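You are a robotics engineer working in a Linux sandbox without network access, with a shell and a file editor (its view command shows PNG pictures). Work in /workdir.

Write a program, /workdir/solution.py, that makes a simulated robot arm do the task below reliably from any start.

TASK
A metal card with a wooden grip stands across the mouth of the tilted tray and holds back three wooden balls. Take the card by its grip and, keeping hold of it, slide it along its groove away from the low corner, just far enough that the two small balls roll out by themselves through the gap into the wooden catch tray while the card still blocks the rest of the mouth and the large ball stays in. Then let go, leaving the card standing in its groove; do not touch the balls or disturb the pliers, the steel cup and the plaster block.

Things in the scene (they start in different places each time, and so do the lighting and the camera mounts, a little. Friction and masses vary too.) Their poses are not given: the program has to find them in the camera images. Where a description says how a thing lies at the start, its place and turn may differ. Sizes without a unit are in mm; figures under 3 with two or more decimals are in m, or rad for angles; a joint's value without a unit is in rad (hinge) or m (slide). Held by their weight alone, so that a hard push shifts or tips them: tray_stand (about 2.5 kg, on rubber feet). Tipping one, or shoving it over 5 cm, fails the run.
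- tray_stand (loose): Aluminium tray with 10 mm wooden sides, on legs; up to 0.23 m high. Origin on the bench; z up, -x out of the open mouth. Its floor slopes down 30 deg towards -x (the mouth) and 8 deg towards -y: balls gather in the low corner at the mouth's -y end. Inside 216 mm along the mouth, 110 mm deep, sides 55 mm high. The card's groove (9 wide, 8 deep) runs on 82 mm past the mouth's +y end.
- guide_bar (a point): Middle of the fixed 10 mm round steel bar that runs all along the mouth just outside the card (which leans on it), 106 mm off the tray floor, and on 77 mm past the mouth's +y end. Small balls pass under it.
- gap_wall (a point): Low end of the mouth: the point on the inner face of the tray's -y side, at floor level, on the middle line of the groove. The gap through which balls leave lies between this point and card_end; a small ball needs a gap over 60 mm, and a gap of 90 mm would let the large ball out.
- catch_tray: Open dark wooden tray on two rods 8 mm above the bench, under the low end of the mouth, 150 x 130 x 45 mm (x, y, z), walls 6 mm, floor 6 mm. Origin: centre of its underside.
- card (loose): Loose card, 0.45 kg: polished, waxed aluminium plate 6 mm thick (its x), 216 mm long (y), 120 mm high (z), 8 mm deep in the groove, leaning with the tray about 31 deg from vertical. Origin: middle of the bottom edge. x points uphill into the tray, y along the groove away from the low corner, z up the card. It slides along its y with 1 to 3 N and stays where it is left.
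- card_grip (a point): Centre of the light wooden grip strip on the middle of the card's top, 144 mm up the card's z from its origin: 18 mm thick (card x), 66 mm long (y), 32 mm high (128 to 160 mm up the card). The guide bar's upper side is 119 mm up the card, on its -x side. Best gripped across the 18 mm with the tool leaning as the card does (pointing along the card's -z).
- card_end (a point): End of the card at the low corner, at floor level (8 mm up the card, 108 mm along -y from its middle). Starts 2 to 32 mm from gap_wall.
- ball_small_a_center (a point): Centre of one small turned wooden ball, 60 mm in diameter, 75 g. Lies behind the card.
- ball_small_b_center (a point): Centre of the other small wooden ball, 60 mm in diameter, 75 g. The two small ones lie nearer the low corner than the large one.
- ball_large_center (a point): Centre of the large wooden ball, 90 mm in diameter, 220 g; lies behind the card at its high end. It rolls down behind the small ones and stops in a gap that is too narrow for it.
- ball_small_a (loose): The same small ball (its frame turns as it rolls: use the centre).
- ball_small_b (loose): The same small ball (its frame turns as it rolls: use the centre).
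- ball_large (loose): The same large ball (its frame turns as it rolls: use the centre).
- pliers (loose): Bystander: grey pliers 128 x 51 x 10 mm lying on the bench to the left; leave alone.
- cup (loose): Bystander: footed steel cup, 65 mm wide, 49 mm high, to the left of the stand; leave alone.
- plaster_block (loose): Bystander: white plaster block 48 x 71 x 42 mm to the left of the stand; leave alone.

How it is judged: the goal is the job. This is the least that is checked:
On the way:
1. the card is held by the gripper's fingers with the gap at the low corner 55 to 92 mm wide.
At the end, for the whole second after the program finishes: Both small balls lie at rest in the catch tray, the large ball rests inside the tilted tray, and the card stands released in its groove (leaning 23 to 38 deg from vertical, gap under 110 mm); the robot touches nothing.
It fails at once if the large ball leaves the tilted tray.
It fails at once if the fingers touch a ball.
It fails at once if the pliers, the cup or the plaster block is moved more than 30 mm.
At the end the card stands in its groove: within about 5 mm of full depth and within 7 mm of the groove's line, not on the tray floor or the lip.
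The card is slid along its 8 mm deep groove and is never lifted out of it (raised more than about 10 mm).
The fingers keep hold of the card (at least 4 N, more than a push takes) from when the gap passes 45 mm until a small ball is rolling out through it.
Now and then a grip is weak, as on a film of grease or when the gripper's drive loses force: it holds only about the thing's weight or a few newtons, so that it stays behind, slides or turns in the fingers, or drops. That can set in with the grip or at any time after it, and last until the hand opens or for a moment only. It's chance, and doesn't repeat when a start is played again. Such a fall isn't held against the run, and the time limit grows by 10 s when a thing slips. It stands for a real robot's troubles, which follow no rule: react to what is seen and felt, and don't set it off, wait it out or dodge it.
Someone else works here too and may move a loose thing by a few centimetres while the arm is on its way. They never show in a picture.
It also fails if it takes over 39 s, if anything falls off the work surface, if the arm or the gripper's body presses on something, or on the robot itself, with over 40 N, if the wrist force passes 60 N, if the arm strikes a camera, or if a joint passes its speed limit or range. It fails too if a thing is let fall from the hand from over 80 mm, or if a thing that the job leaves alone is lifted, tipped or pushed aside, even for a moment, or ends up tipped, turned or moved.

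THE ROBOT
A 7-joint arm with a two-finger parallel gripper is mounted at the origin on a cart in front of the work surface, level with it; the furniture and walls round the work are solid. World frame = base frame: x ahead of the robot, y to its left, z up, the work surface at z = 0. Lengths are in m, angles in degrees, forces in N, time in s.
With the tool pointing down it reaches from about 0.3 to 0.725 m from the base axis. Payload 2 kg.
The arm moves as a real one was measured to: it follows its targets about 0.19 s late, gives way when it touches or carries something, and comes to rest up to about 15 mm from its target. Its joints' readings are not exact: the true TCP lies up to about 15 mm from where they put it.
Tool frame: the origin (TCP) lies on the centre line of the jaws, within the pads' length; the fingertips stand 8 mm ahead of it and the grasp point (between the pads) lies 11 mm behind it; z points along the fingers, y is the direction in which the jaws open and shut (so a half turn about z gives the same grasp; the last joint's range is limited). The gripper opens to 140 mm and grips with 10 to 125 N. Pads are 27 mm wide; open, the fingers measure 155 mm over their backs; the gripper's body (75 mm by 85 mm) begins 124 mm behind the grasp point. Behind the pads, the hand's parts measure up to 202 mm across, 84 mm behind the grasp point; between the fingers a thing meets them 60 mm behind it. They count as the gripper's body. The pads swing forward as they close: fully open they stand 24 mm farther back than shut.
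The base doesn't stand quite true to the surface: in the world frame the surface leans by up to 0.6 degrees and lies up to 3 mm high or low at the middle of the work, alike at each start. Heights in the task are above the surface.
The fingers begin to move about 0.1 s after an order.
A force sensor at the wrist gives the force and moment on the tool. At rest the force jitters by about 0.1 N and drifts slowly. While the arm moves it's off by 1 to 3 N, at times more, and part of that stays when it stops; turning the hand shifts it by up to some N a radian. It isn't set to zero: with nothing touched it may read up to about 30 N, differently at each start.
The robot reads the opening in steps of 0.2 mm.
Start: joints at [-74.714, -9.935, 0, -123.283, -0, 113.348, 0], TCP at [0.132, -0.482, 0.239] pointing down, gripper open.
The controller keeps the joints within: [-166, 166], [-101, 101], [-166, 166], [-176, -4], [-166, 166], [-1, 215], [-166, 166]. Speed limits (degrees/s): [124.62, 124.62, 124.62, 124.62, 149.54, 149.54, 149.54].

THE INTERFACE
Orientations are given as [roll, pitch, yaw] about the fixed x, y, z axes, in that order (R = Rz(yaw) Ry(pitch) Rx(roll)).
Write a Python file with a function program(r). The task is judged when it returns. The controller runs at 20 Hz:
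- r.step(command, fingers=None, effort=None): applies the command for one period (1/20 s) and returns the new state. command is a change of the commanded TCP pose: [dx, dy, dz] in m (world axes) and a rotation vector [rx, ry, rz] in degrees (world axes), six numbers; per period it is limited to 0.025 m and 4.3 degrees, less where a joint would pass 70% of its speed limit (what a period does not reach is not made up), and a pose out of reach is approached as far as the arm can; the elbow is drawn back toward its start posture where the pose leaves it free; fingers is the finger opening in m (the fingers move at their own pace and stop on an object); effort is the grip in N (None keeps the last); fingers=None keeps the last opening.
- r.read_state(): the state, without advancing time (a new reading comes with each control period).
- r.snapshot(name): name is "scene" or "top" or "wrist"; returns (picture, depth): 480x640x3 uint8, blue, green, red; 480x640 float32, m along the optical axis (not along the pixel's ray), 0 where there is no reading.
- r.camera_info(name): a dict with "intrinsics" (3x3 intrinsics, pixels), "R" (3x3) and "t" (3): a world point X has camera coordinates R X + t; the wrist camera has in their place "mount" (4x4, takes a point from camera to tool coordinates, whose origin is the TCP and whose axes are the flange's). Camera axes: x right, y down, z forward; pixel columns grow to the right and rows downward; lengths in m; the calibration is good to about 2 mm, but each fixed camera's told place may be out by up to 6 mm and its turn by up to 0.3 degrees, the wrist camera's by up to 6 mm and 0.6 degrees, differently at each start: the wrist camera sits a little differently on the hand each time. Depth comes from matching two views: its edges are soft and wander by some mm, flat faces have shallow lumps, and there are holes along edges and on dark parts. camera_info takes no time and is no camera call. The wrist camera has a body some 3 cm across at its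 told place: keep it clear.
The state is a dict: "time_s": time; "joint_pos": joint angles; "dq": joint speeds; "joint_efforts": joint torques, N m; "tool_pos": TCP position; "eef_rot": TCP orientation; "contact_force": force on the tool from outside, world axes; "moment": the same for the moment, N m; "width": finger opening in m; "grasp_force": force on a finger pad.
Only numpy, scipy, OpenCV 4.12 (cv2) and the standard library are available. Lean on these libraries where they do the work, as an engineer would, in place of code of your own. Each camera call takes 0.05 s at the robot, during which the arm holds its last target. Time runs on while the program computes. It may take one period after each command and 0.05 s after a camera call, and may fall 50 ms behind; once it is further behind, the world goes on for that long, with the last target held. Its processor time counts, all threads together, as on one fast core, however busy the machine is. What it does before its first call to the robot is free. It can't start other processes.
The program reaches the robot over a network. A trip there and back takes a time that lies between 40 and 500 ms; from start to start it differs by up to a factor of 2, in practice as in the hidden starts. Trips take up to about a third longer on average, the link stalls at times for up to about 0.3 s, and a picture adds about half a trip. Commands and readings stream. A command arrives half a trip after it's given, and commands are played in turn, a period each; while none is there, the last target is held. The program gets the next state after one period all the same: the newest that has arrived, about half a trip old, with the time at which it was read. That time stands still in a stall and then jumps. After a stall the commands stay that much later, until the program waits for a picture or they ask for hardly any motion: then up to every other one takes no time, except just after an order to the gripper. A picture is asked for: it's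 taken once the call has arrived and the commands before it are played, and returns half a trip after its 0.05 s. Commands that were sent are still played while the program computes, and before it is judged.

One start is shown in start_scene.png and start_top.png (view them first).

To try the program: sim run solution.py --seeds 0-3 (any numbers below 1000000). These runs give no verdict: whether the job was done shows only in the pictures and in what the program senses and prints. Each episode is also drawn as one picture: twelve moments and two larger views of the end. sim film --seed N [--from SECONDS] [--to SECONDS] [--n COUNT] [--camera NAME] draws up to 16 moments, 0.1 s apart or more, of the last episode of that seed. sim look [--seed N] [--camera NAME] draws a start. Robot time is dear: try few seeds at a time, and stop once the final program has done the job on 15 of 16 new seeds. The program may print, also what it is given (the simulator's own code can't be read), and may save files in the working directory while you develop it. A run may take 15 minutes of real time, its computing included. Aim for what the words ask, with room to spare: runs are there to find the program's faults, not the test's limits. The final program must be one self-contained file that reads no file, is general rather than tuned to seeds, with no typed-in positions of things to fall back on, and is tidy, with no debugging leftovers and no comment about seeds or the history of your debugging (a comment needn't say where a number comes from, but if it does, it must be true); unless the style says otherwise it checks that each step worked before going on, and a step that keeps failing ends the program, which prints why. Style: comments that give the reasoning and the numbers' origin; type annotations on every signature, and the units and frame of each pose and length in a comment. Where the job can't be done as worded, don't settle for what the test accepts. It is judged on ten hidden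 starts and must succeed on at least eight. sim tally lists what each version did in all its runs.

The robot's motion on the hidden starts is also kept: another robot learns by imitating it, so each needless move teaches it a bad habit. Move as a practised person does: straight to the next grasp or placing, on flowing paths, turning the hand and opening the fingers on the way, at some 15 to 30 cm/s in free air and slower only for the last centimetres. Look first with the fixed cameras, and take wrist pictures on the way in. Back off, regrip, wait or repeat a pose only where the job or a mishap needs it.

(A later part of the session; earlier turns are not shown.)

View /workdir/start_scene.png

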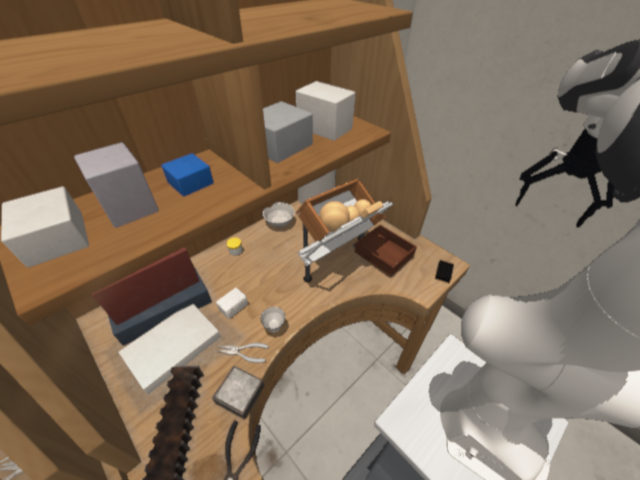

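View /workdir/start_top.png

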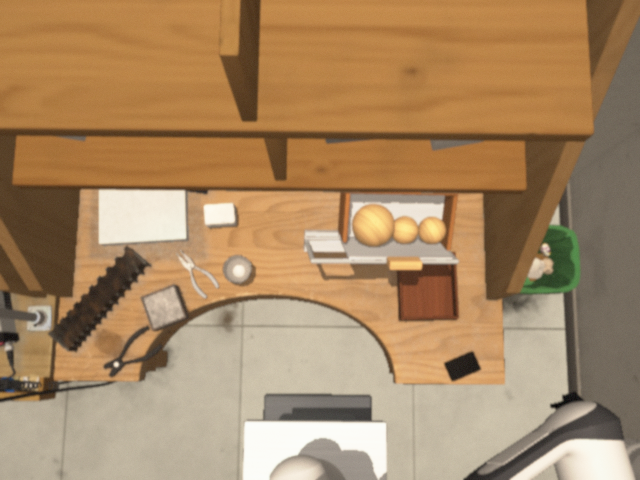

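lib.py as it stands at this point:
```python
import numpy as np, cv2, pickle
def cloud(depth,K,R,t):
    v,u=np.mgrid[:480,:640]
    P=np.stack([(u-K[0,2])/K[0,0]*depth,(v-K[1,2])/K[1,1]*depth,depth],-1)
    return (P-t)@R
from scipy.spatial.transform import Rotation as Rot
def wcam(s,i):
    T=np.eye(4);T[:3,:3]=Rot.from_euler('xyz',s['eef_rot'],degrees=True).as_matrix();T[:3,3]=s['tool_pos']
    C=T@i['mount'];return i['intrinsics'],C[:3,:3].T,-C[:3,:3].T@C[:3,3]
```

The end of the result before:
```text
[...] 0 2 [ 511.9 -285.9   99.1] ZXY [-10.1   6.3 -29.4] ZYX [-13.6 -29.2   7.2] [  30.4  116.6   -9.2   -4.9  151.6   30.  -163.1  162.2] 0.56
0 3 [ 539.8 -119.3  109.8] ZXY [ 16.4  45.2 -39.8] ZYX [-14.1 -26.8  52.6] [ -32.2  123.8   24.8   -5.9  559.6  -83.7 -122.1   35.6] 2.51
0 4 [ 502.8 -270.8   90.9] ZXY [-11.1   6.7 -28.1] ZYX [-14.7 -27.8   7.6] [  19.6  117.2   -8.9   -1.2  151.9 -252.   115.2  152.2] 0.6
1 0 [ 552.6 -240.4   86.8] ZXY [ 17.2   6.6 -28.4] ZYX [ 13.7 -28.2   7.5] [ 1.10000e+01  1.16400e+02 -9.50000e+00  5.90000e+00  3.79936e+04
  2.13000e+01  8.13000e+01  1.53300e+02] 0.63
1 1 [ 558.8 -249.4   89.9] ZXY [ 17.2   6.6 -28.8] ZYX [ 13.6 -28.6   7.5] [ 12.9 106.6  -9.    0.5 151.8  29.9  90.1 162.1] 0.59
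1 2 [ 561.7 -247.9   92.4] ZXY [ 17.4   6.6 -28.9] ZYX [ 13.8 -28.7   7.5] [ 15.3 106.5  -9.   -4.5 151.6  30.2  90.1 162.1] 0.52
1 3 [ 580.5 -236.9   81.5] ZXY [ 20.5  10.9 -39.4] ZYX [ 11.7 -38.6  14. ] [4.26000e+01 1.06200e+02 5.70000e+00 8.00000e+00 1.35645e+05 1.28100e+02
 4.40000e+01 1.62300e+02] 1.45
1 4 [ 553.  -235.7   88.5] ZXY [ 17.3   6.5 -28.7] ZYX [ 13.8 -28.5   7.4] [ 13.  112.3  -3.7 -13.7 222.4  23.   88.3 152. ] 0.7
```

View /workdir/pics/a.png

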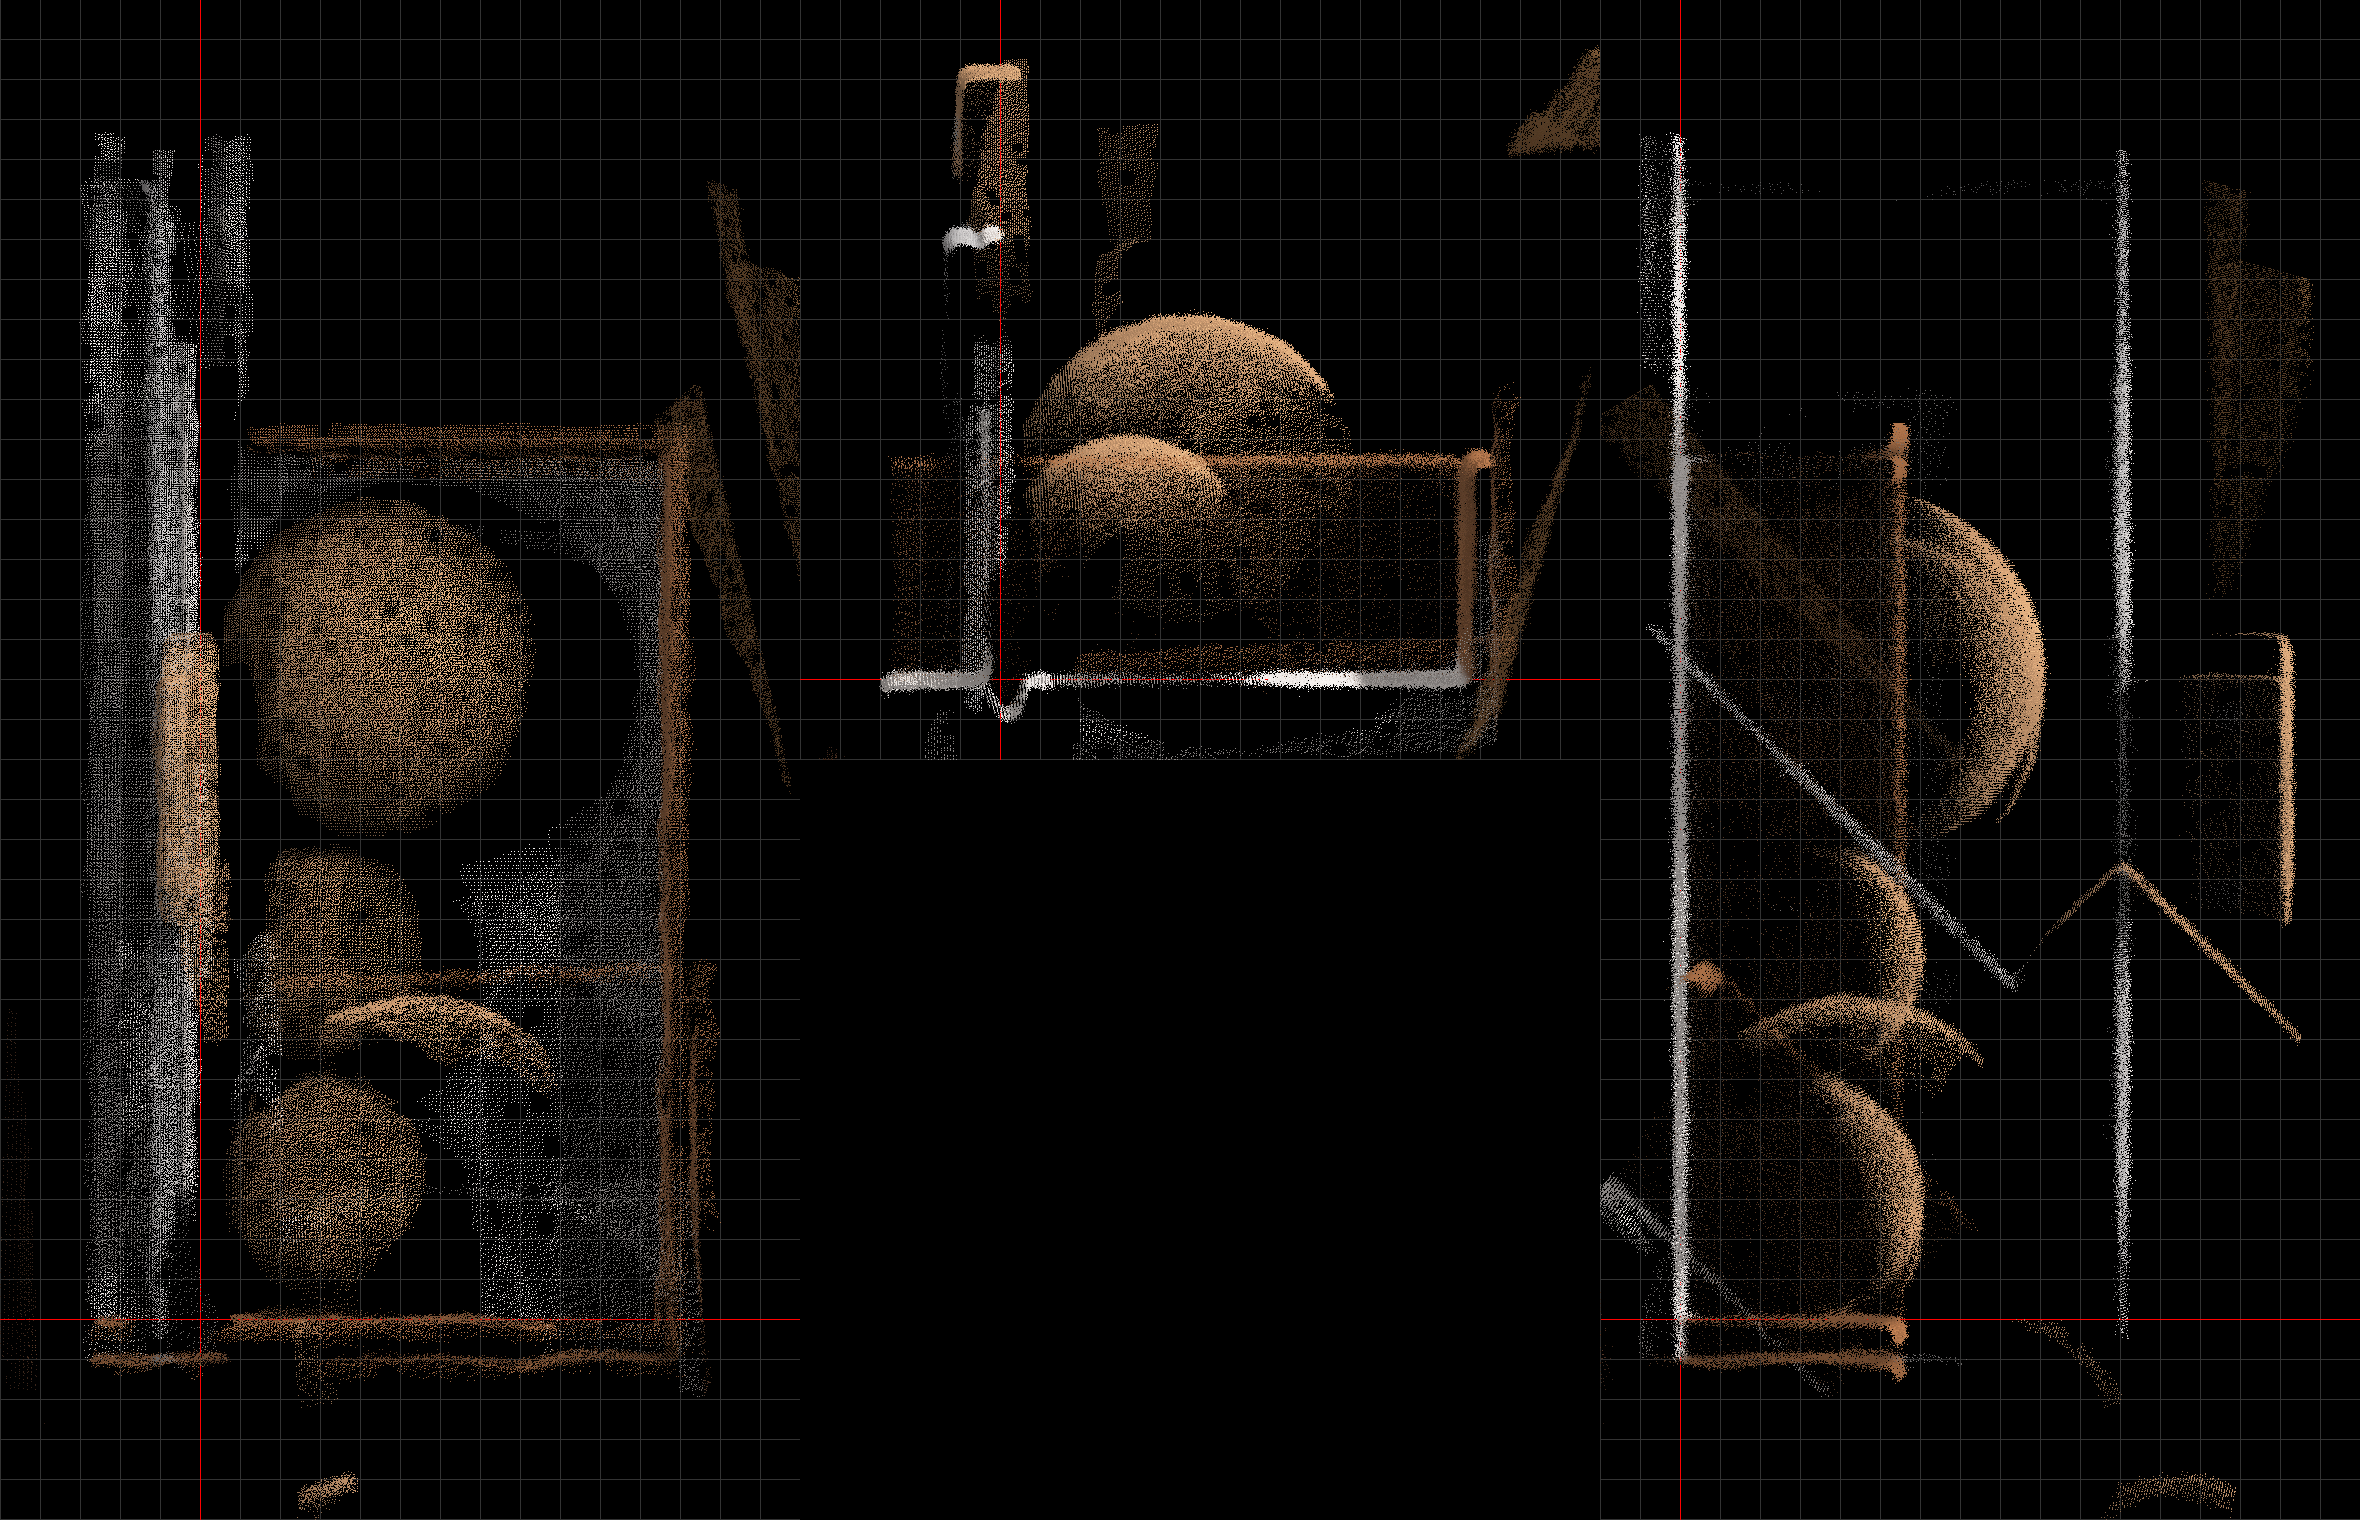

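```bash
cd /workdir; python3 - <<'E'
from lib import *
np.set_printoptions(suppress=True,linewidth=200,precision=1)
d=pickle.load(open('data/w1.pkl','rb'))
for k,(p,q,s) in enumerate(d['log'][:150:2]):
    print(2*k,s['time_s'],p*1e3,(s['tool_pos']-p)*1e3,(Rot.from_euler('xyz',s['eef_rot'],degrees=True)*Rot.from_quat(q).inv()).as_rotvec(degrees=True),s['contact_force'],round(s['width']*1e3,1))
d0=pickle.load(open('data/w0.pkl','rb'))
cv2.imwrite('pics/a.png',np.vstack([np.hstack([cv2.resize(x['scene'][0][100:340,200:520],None,fx=2,fy=2),cv2.resize(x['top2'][0][140:380,220:540],None,fx=2,fy=2)]) for x in (d0,d)]))
E
```

View /workdir/pics/a.png

```text
0 0.1583 [ 132.4 -482.   239.3] [-0.5 -0.4 -0.1] [-0.   0.1  0. ] [ 0.5 -3.9 -1.8] 139.9
2 0.25 [ 136.4 -478.9  240. ] [-4.5 -3.6 -0.8] [-0.2  0.4  0.1] [ 0.5 -4.1 -2. ] 139.9
4 0.3667 [ 143.9 -472.9  241.3] [-11.9  -9.5  -2.1] [-0.6  1.2  0.3] [ 0.6 -4.1 -2.2] 124.0
6 0.4667 [ 154.5 -464.4  243.1] [-21.8 -17.8  -3.9] [-1.2  2.2  0.7] [ 0.2 -3.8 -1.5] 98.9
8 0.5667 [ 167.8 -453.8  245.4] [-31.9 -27.5  -6.2] [-1.8  3.4  1.2] [ 0.6 -3.6 -1. ] 74.0
10 0.6667 [ 183.4 -441.3  248. ] [-39.1 -36.2  -9.2] [-2.3  4.3  1.7] [-0.4 -4.2 -2.8] 70.0
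12 0.75 [ 200.9 -427.4  251. ] [-46.5 -44.4 -12. ] [-2.6  5.2  2.1] [ 0.5 -3.8 -3.8] 70.0
14 0.8667 [ 219.9 -412.2  254.3] [-47.9 -47.9 -13.5] [-2.7  5.5  2.3] [-0.  -4.1 -2.7] 70.0
16 0.9667 [ 239.9 -396.2  257.7] [-50.6 -51.4 -14.1] [-2.9  5.8  2.4] [ 1.1 -4.  -2.1] 70.0
18 1.0667 [ 260.5 -379.8  261.2] [-52.3 -53.5 -14.1] [-3.1  6.1  2.5] [-0.9 -4.4 -1.6] 70.0
20 1.1667 [ 281.3 -363.1  264.8] [-53.1 -54.6 -13.9] [-3.2  6.2  2.6] [-1.  -4.7 -3.2] 70.0
22 1.2667 [ 302.  -346.7  268.3] [-53.  -54.7 -13.7] [-3.3  6.3  2.7] [ 0.7 -3.4 -1.2] 70.0
24 1.3667 [ 322.  -330.7  271.8] [-52.  -53.6 -13.5] [-3.3  6.2  2.7] [ 1.4 -3.4 -0.4] 70.0
26 1.4667 [ 340.9 -315.6  275. ] [-51.2 -51.4 -13.3] [-3.2  6.2  2.8] [ 1.1 -3.  -2.8] 70.0
28 1.5667 [ 358.4 -301.6  278. ] [-49.5 -47.5 -12.8] [-2.8  6.1  2.9] [ 0.1 -3.4 -2.4] 70.0
30 1.6667 [ 374.1 -289.1  280.7] [-47.  -42.1 -11.9] [-2.3  5.9  3. ] [-1.  -2.4 -1.9] 70.0
32 1.7667 [ 387.4 -278.5  283. ] [-43.1 -37.2 -10.9] [-2.   5.5  3. ] [-0.6 -3.2 -1.5] 70.0
34 1.8667 [ 398.  -270.   284.8] [-37.4 -32.   -9.9] [-1.7  4.9  2.9] [ 0.3 -3.5  1. ] 70.0
36 1.9667 [ 405.5 -264.   286.1] [-30.1 -25.7  -9. ] [-1.4  4.2  2.7] [ 0.5 -2.4 -1.3] 70.0
38 2.0667 [ 409.4 -260.9  286.8] [-21.7 -18.5  -8. ] [-1.   3.4  2.5] [ 0.3 -3.6 -2. ] 70.0
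40 2.1667 [ 409.9 -260.5  286.8] [-12.7 -10.8  -6.9] [-0.6  2.5  2.3] [ 1.2 -3.1 -2.6] 70.0
42 2.2667 [ 409.9 -260.5  286.8] [-6.3 -5.2 -6.4] [-0.4  2.   2.1] [ 1.3 -3.6 -1.4] 70.0
44 2.3667 [ 409.9 -260.5  286.8] [-3.4 -2.4 -6.4] [-0.3  1.8  2. ] [ 1.1 -3.6 -1.9] 70.0
46 2.4667 [ 409.9 -260.5  286.8] [-2.7 -1.7 -6.4] [-0.3  1.7  1.9] [ 0.4 -3.9 -1.9] 70.0
48 2.5667 [ 409.9 -260.5  286.8] [-2.6 -1.9 -6. ] [-0.2  1.5  1.8] [ 0.2 -3.8 -2.1] 70.0
50 2.6667 [ 409.9 -260.5  286.8] [-2.5 -2.2 -5.7] [-0.1  1.4  1.7] [ 0.2 -4.  -1.7] 70.0
52 2.95 [ 410.1 -259.9  286.9] [-1.1 -2.1 -4.9] [0.1 1.  1.6] [-0.1 -4.  -1.8] 70.0
54 3.05 [ 411.3 -255.9  287.3] [-2.  -5.9 -5.2] [0.1 0.9 1.6] [ 0.3 -4.1 -1.8] 70.0
56 3.1417 [ 413.5 -248.7  288. ] [ -4.  -12.8  -5.9] [0.2 0.9 1.6] [ 0.3 -4.  -1.7] 70.0
58 3.25 [ 416.4 -239.3  288.9] [ -6.  -20.8  -6.7] [0.2 0.9 1.6] [ 0.6 -4.1 -2.4] 70.0
60 3.35 [ 419.6 -228.6  290. ] [ -7.4 -27.5  -7.7] [0.3 0.9 1.6] [-0.5 -5.2 -2.1] 70.0
62 3.4417 [ 423.  -217.3  291.1] [ -8.3 -32.3  -8.3] [0.4 1.  1.6] [ 0.5 -4.9 -0.8] 70.0
64 3.55 [ 426.3 -206.6  292.2] [ -8.  -32.9  -8.2] [0.5 1.  1.7] [ 0.3 -4.  -2.5] 70.0
66 3.65 [ 429.2 -197.2  293.1] [ -7.4 -31.5  -7.8] [0.5 1.1 1.8] [ 0.3 -4.1 -2.8] 70.0
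68 3.75 [ 431.3 -190.   293.8] [ -6.1 -27.4  -7.3] [0.4 1.1 1.8] [ 1.8 -3.7 -2. ] 70.0
70 3.85 [ 432.6 -186.   294.2] [ -4.4 -20.6  -6.4] [0.3 1.2 1.8] [ 1.  -3.4 -2.4] 70.0
72 3.95 [ 432.7 -185.5  294.3] [ -2.2 -11.9  -5.4] [0.2 1.2 1.8] [-0.4 -3.9 -3.2] 70.0
74 4.05 [ 432.7 -185.5  294.3] [-0.6 -5.2 -4.5] [0.2 1.2 1.8] [ 0.6 -3.  -1.6] 70.0
76 4.15 [ 432.7 -185.5  294.3] [ 0.2 -1.6 -4. ] [0.1 1.1 1.7] [ 0.7 -3.8 -1.5] 70.0
78 4.2417 [ 432.7 -185.5  294.3] [ 0.5 -0.4 -4. ] [0.1 1.  1.6] [ 0.5 -3.8 -1.9] 70.0
80 4.35 [ 432.7 -185.5  294.3] [ 0.8 -0.1 -4. ] [0.1 0.9 1.5] [ 0.1 -3.8 -1.7] 70.0
82 4.4333 [ 432.7 -185.5  294.3] [ 1.1 -0.1 -3.9] [0.2 0.8 1.4] [ 0.2 -4.2 -1.9] 70.0
84 4.7167 [ 432.8 -185.2  294. ] [ 2.6  0.6 -2.6] [0.6 0.3 1.3] [ 0.4 -4.  -1.9] 70.0
86 4.8167 [ 433.7 -183.1  292.2] [ 2.1 -1.  -0.7] [0.7 0.3 1.3] [ 0.5 -3.7 -1.8] 70.0
88 4.9167 [ 435.2 -179.4  288.9] [ 0.9 -4.5  2.6] [0.7 0.2 1.3] [ 0.4 -4.1 -1.8] 52.3
90 5.0083 [ 437.2 -174.6  284.6] [-0.5 -8.7  6.3] [0.7 0.2 1.2] [-0.  -4.3 -1.4] 50.0
92 5.1167 [ 439.4 -169.   279.7] [ -1.5 -12.1   9.1] [0.7 0.2 1.2] [ 0.3 -4.3 -1.1] 50.0
94 5.2167 [ 441.8 -163.3  274.5] [ -2.2 -14.4  10.5] [0.7 0.3 1.3] [ 0.5 -3.7 -1.6] 50.0
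96 5.3167 [ 444.1 -157.7  269.6] [ -2.7 -15.4  10.5] [0.6 0.4 1.3] [-0.  -4.2 -1.1] 50.0
98 5.4167 [ 446.  -152.9  265.3] [ -3.  -15.    9.3] [0.6 0.6 1.4] [ 0.5 -4.4 -2.5] 50.0
100 5.5083 [ 447.5 -149.2  262. ] [ -3.1 -13.9   7.4] [0.5 0.7 1.4] [ 0.6 -4.  -1.6] 50.0
102 5.6167 [ 448.4 -147.1  260.1] [ -2.4 -10.6   3.5] [0.4 0.9 1.5] [ 0.1 -3.4 -1.9] 50.0
104 5.7167 [ 448.5 -146.8  259.9] [-1.4 -6.7 -0.7] [0.3 1.  1.5] [-0.  -4.  -2.6] 50.0
106 5.8167 [ 448.5 -146.8  259.9] [-0.4 -3.4 -3.9] [0.2 1.1 1.5] [ 0.2 -3.8 -2.5] 50.0
108 5.9 [ 448.5 -146.8  259.9] [ 0.1 -1.6 -5.4] [0.2 1.1 1.5] [ 0.  -3.4 -2. ] 50.0
110 6.0167 [ 448.5 -146.8  259.9] [ 0.8 -0.6 -5.8] [0.1 1.1 1.5] [ 0.2 -3.7 -2. ] 50.0
112 6.1083 [ 448.5 -146.8  259.9] [ 1.3 -0.3 -5.5] [0.2 1.  1.4] [ 0.2 -3.6 -1.8] 50.0
114 6.2167 [ 448.5 -146.8  259.9] [ 1.7 -0.1 -4.9] [0.2 0.8 1.3] [ 0.  -3.8 -1.5] 50.0
116 6.7917 [ 448.4 -146.4  259.9] [ 3.1  0.7 -4.1] [0.6 0.5 1.2] [ 0.8 -3.9 -1.7] 50.0
118 6.8917 [ 447.8 -143.3  260.4] [ 3.7 -2.5 -4.5] [0.6 0.5 1.2] [ 0.5 -4.  -1.7] 50.0
120 6.9917 [ 446.8 -137.7  261.2] [ 4.8 -7.8 -5.2] [0.6 0.5 1.2] [ 0.8 -4.  -1.8] 31.9
122 7.0917 [ 445.5 -130.4  262.2] [  6.3 -13.7  -6.1] [0.7 0.5 1.2] [ 0.3 -4.4 -1.9] 18.2
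124 7.1917 [ 443.9 -122.   263.4] [  7.8 -18.2  -7. ] [0.9 0.5 1.2] [ 0.1 -4.2 -2. ] 17.9
126 7.2833 [ 442.3 -113.2  264.7] [  9.  -21.6  -7.5] [1.  0.5 1.2] [ 0.5 -5.3 -2.2] 17.9
128 7.3917 [ 440.8 -104.9  265.9] [  9.6 -21.9  -7.4] [1.2 0.5 1.3] [ 0.  -5.  -2.1] 17.9
130 7.4917 [439.4 -97.5 266.9] [  9.7 -20.6  -7. ] [1.3 0.5 1.3] [ 0.6 -4.5 -1.1] 17.9
132 7.5917 [438.4 -91.9 267.7] [  9.2 -17.1  -6.2] [1.3 0.6 1.4] [ 0.2 -4.1 -2.2] 17.9
134 7.6833 [437.8 -88.8 268.2] [  8.3 -12.5  -5.3] [1.3 0.6 1.4] [ 0.5 -5.  -1.3] 17.9
136 7.7917 [437.7 -88.4 268.2] [ 6.5 -5.4 -4.1] [1.2 0.6 1.4] [-0.1 -4.3 -1. ] 17.9
138 7.8833 [437.7 -88.4 268.2] [ 5.  -0.9 -3.2] [1.2 0.6 1.4] [ 0.5 -3.6 -1.9] 17.9
140 7.9917 [437.7 -88.4 268.2] [ 3.7  1.8 -2.6] [1.1 0.5 1.3] [ 0.6 -3.8 -0.9] 17.9
142 8.0917 [437.7 -88.4 268.2] [ 3.1  2.5 -2.7] [0.9 0.5 1.2] [ 0.3 -3.9 -1.4] 17.9
144 8.1917 [437.7 -88.4 268.2] [ 2.8  2.5 -3. ] [0.8 0.6 1.2] [ 0.5 -3.6 -1.7] 17.9
146 8.2917 [437.7 -88.4 268.2] [ 2.7  2.3 -3.3] [0.7 0.6 1.2] [ 0.1 -3.9 -1.4] 17.9
148 8.5667 [437.5 -88.5 268.1] [ 2.8  2.2 -3.3] [0.7 0.7 1.1] [ 0.2 -4.1 -1.7] 17.9
```

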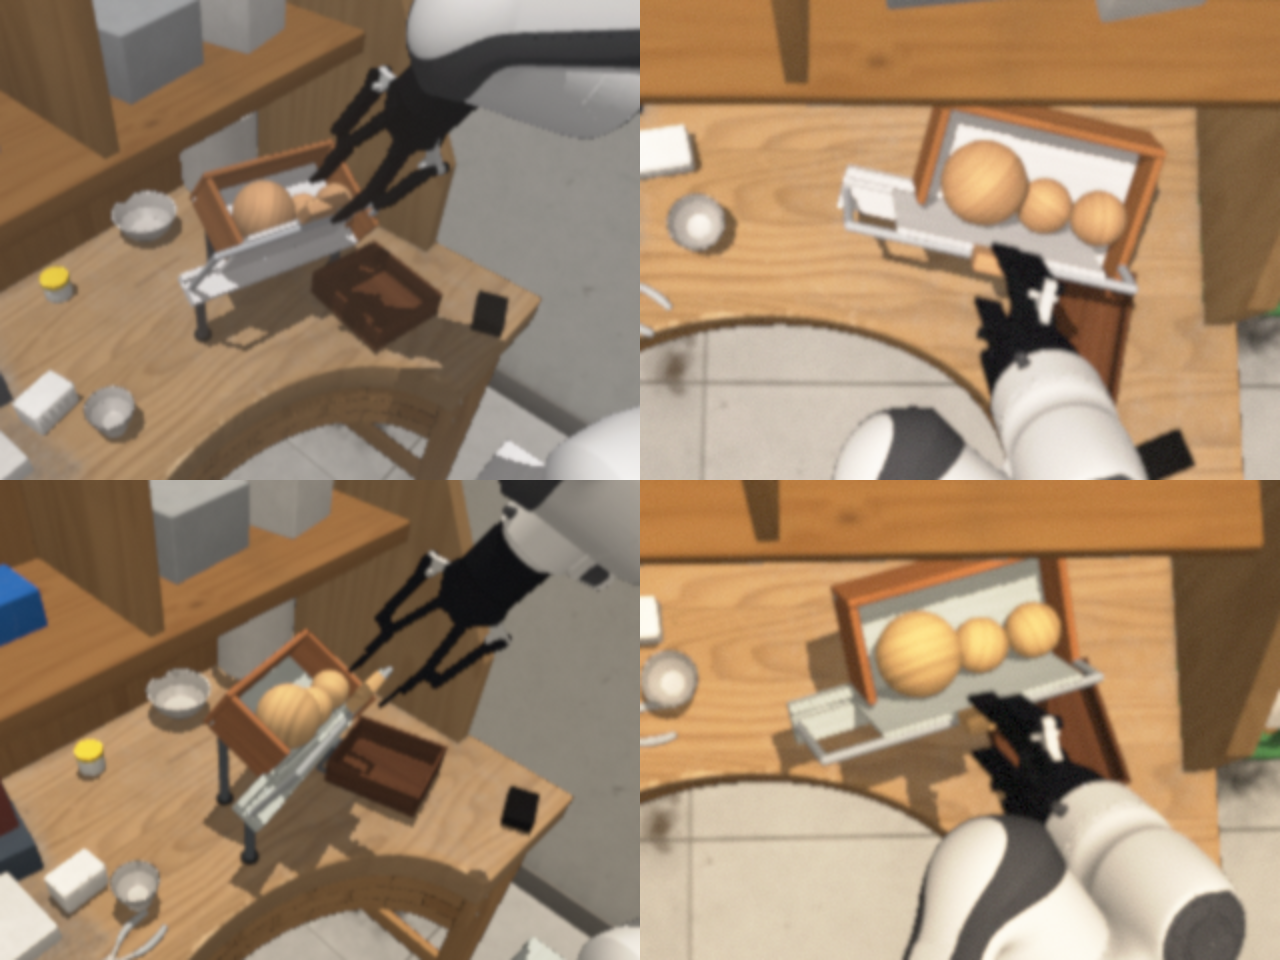

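```bash
cd /workdir; cat > v4.py <<'E'
from lib import *
rows=[]
for s in (0,1):
  d=pickle.load(open(f'data/w{s}.pkl','rb'))
  for k in (2,3):
    (im,dp),st,i=d['w'][k];M=i['mount'];T=cloud(dp,i['intrinsics'],M[:3,:3].T,-M[:3,:3].T@M[:3,3])*1e3
    m=(dp>0)&(T[...,2]<20)&(T[...,2]>-70);P=T[m];C=np.where((im[m].max(1)<60)[:,None],[255,255,255],[0,0,255])
    def draw(a,b,oa,ob):
        h=450;w=500;A=np.zeros((h,w,3),np.uint8);u=((P[:,a]+oa)*5).astype(int);v=h-1-((P[:,b]+ob)*5).astype(int)
        A[(h-1)%50::50]=50;A[:,::50]=50;A[h-1-ob*5]=(0,155,0);A[:,oa*5]=(0,155,0)
        k=(u>=0)&(u<w)&(v>=0)&(v<h);A[v[k],u[k]]=C[k];return A
    rows.append(np.hstack([draw(1,2,50,70),draw(1,0,50,50),draw(0,2,50,70),cv2.resize(im[240:390,240:440],None,fx=3,fy=3)]))
cv2.imwrite('pics/a.png',np.vstack(rows))
E
python3 v4.py
```

View /workdir/pics/a.png

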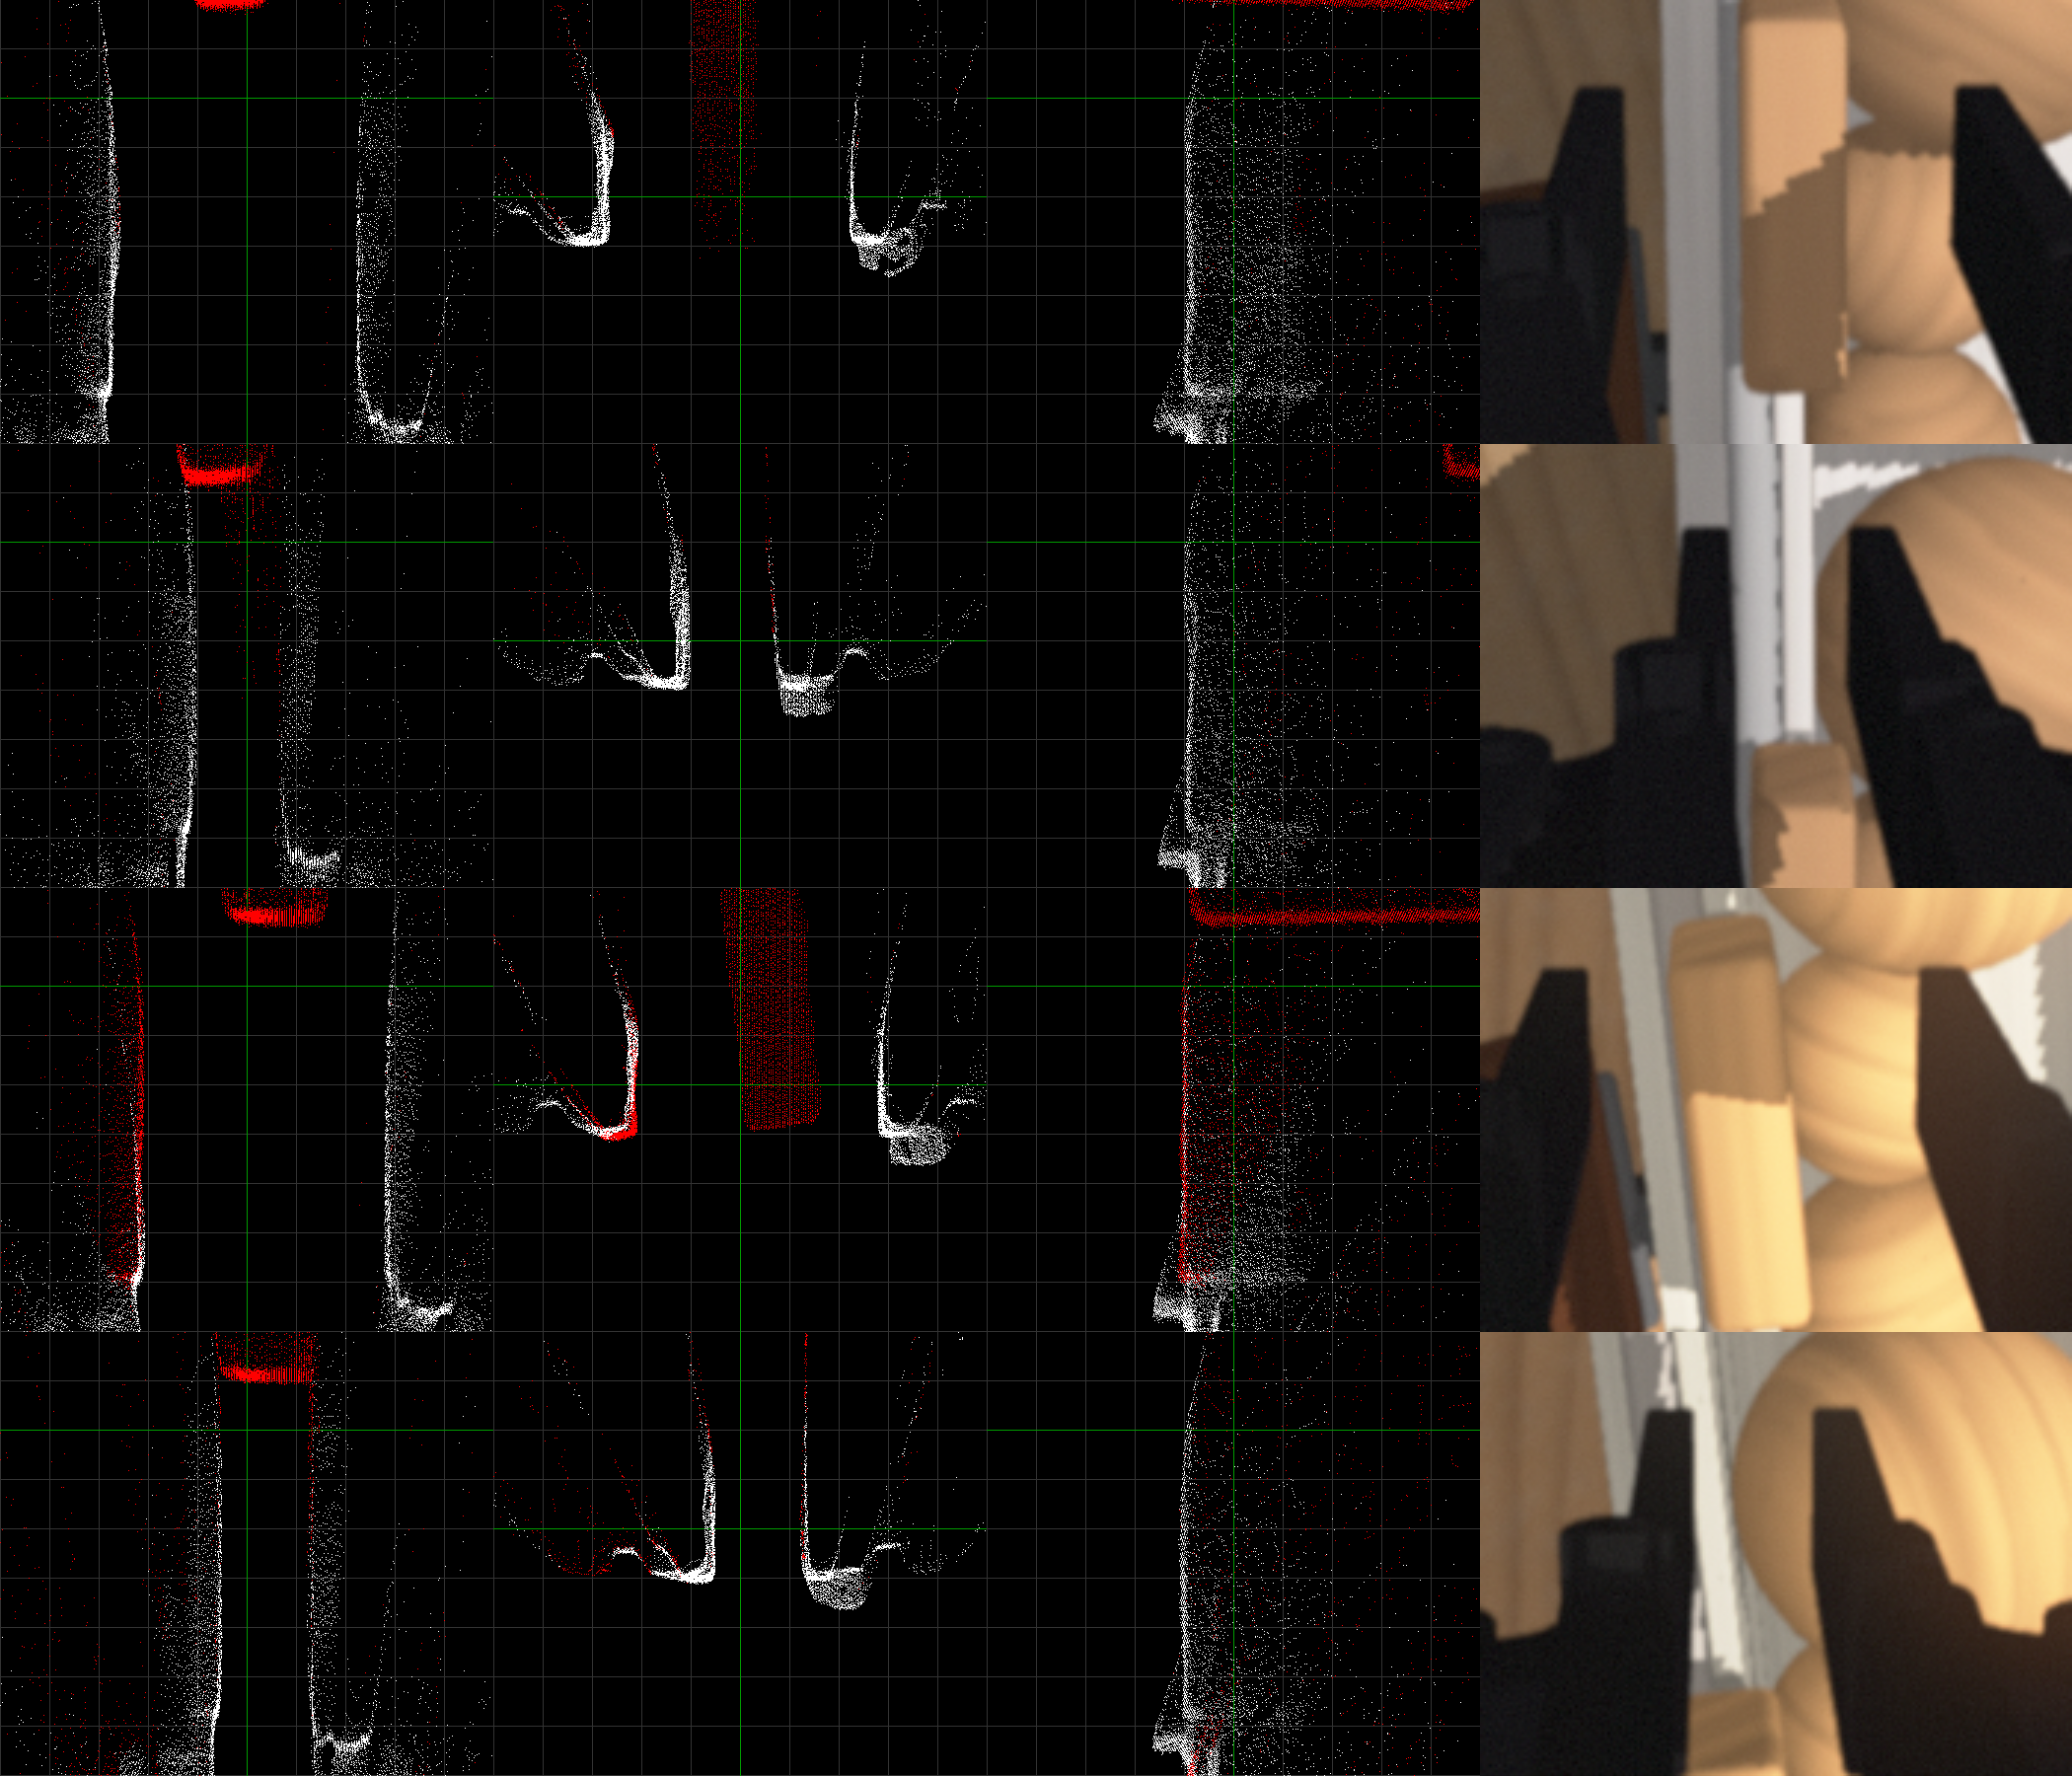

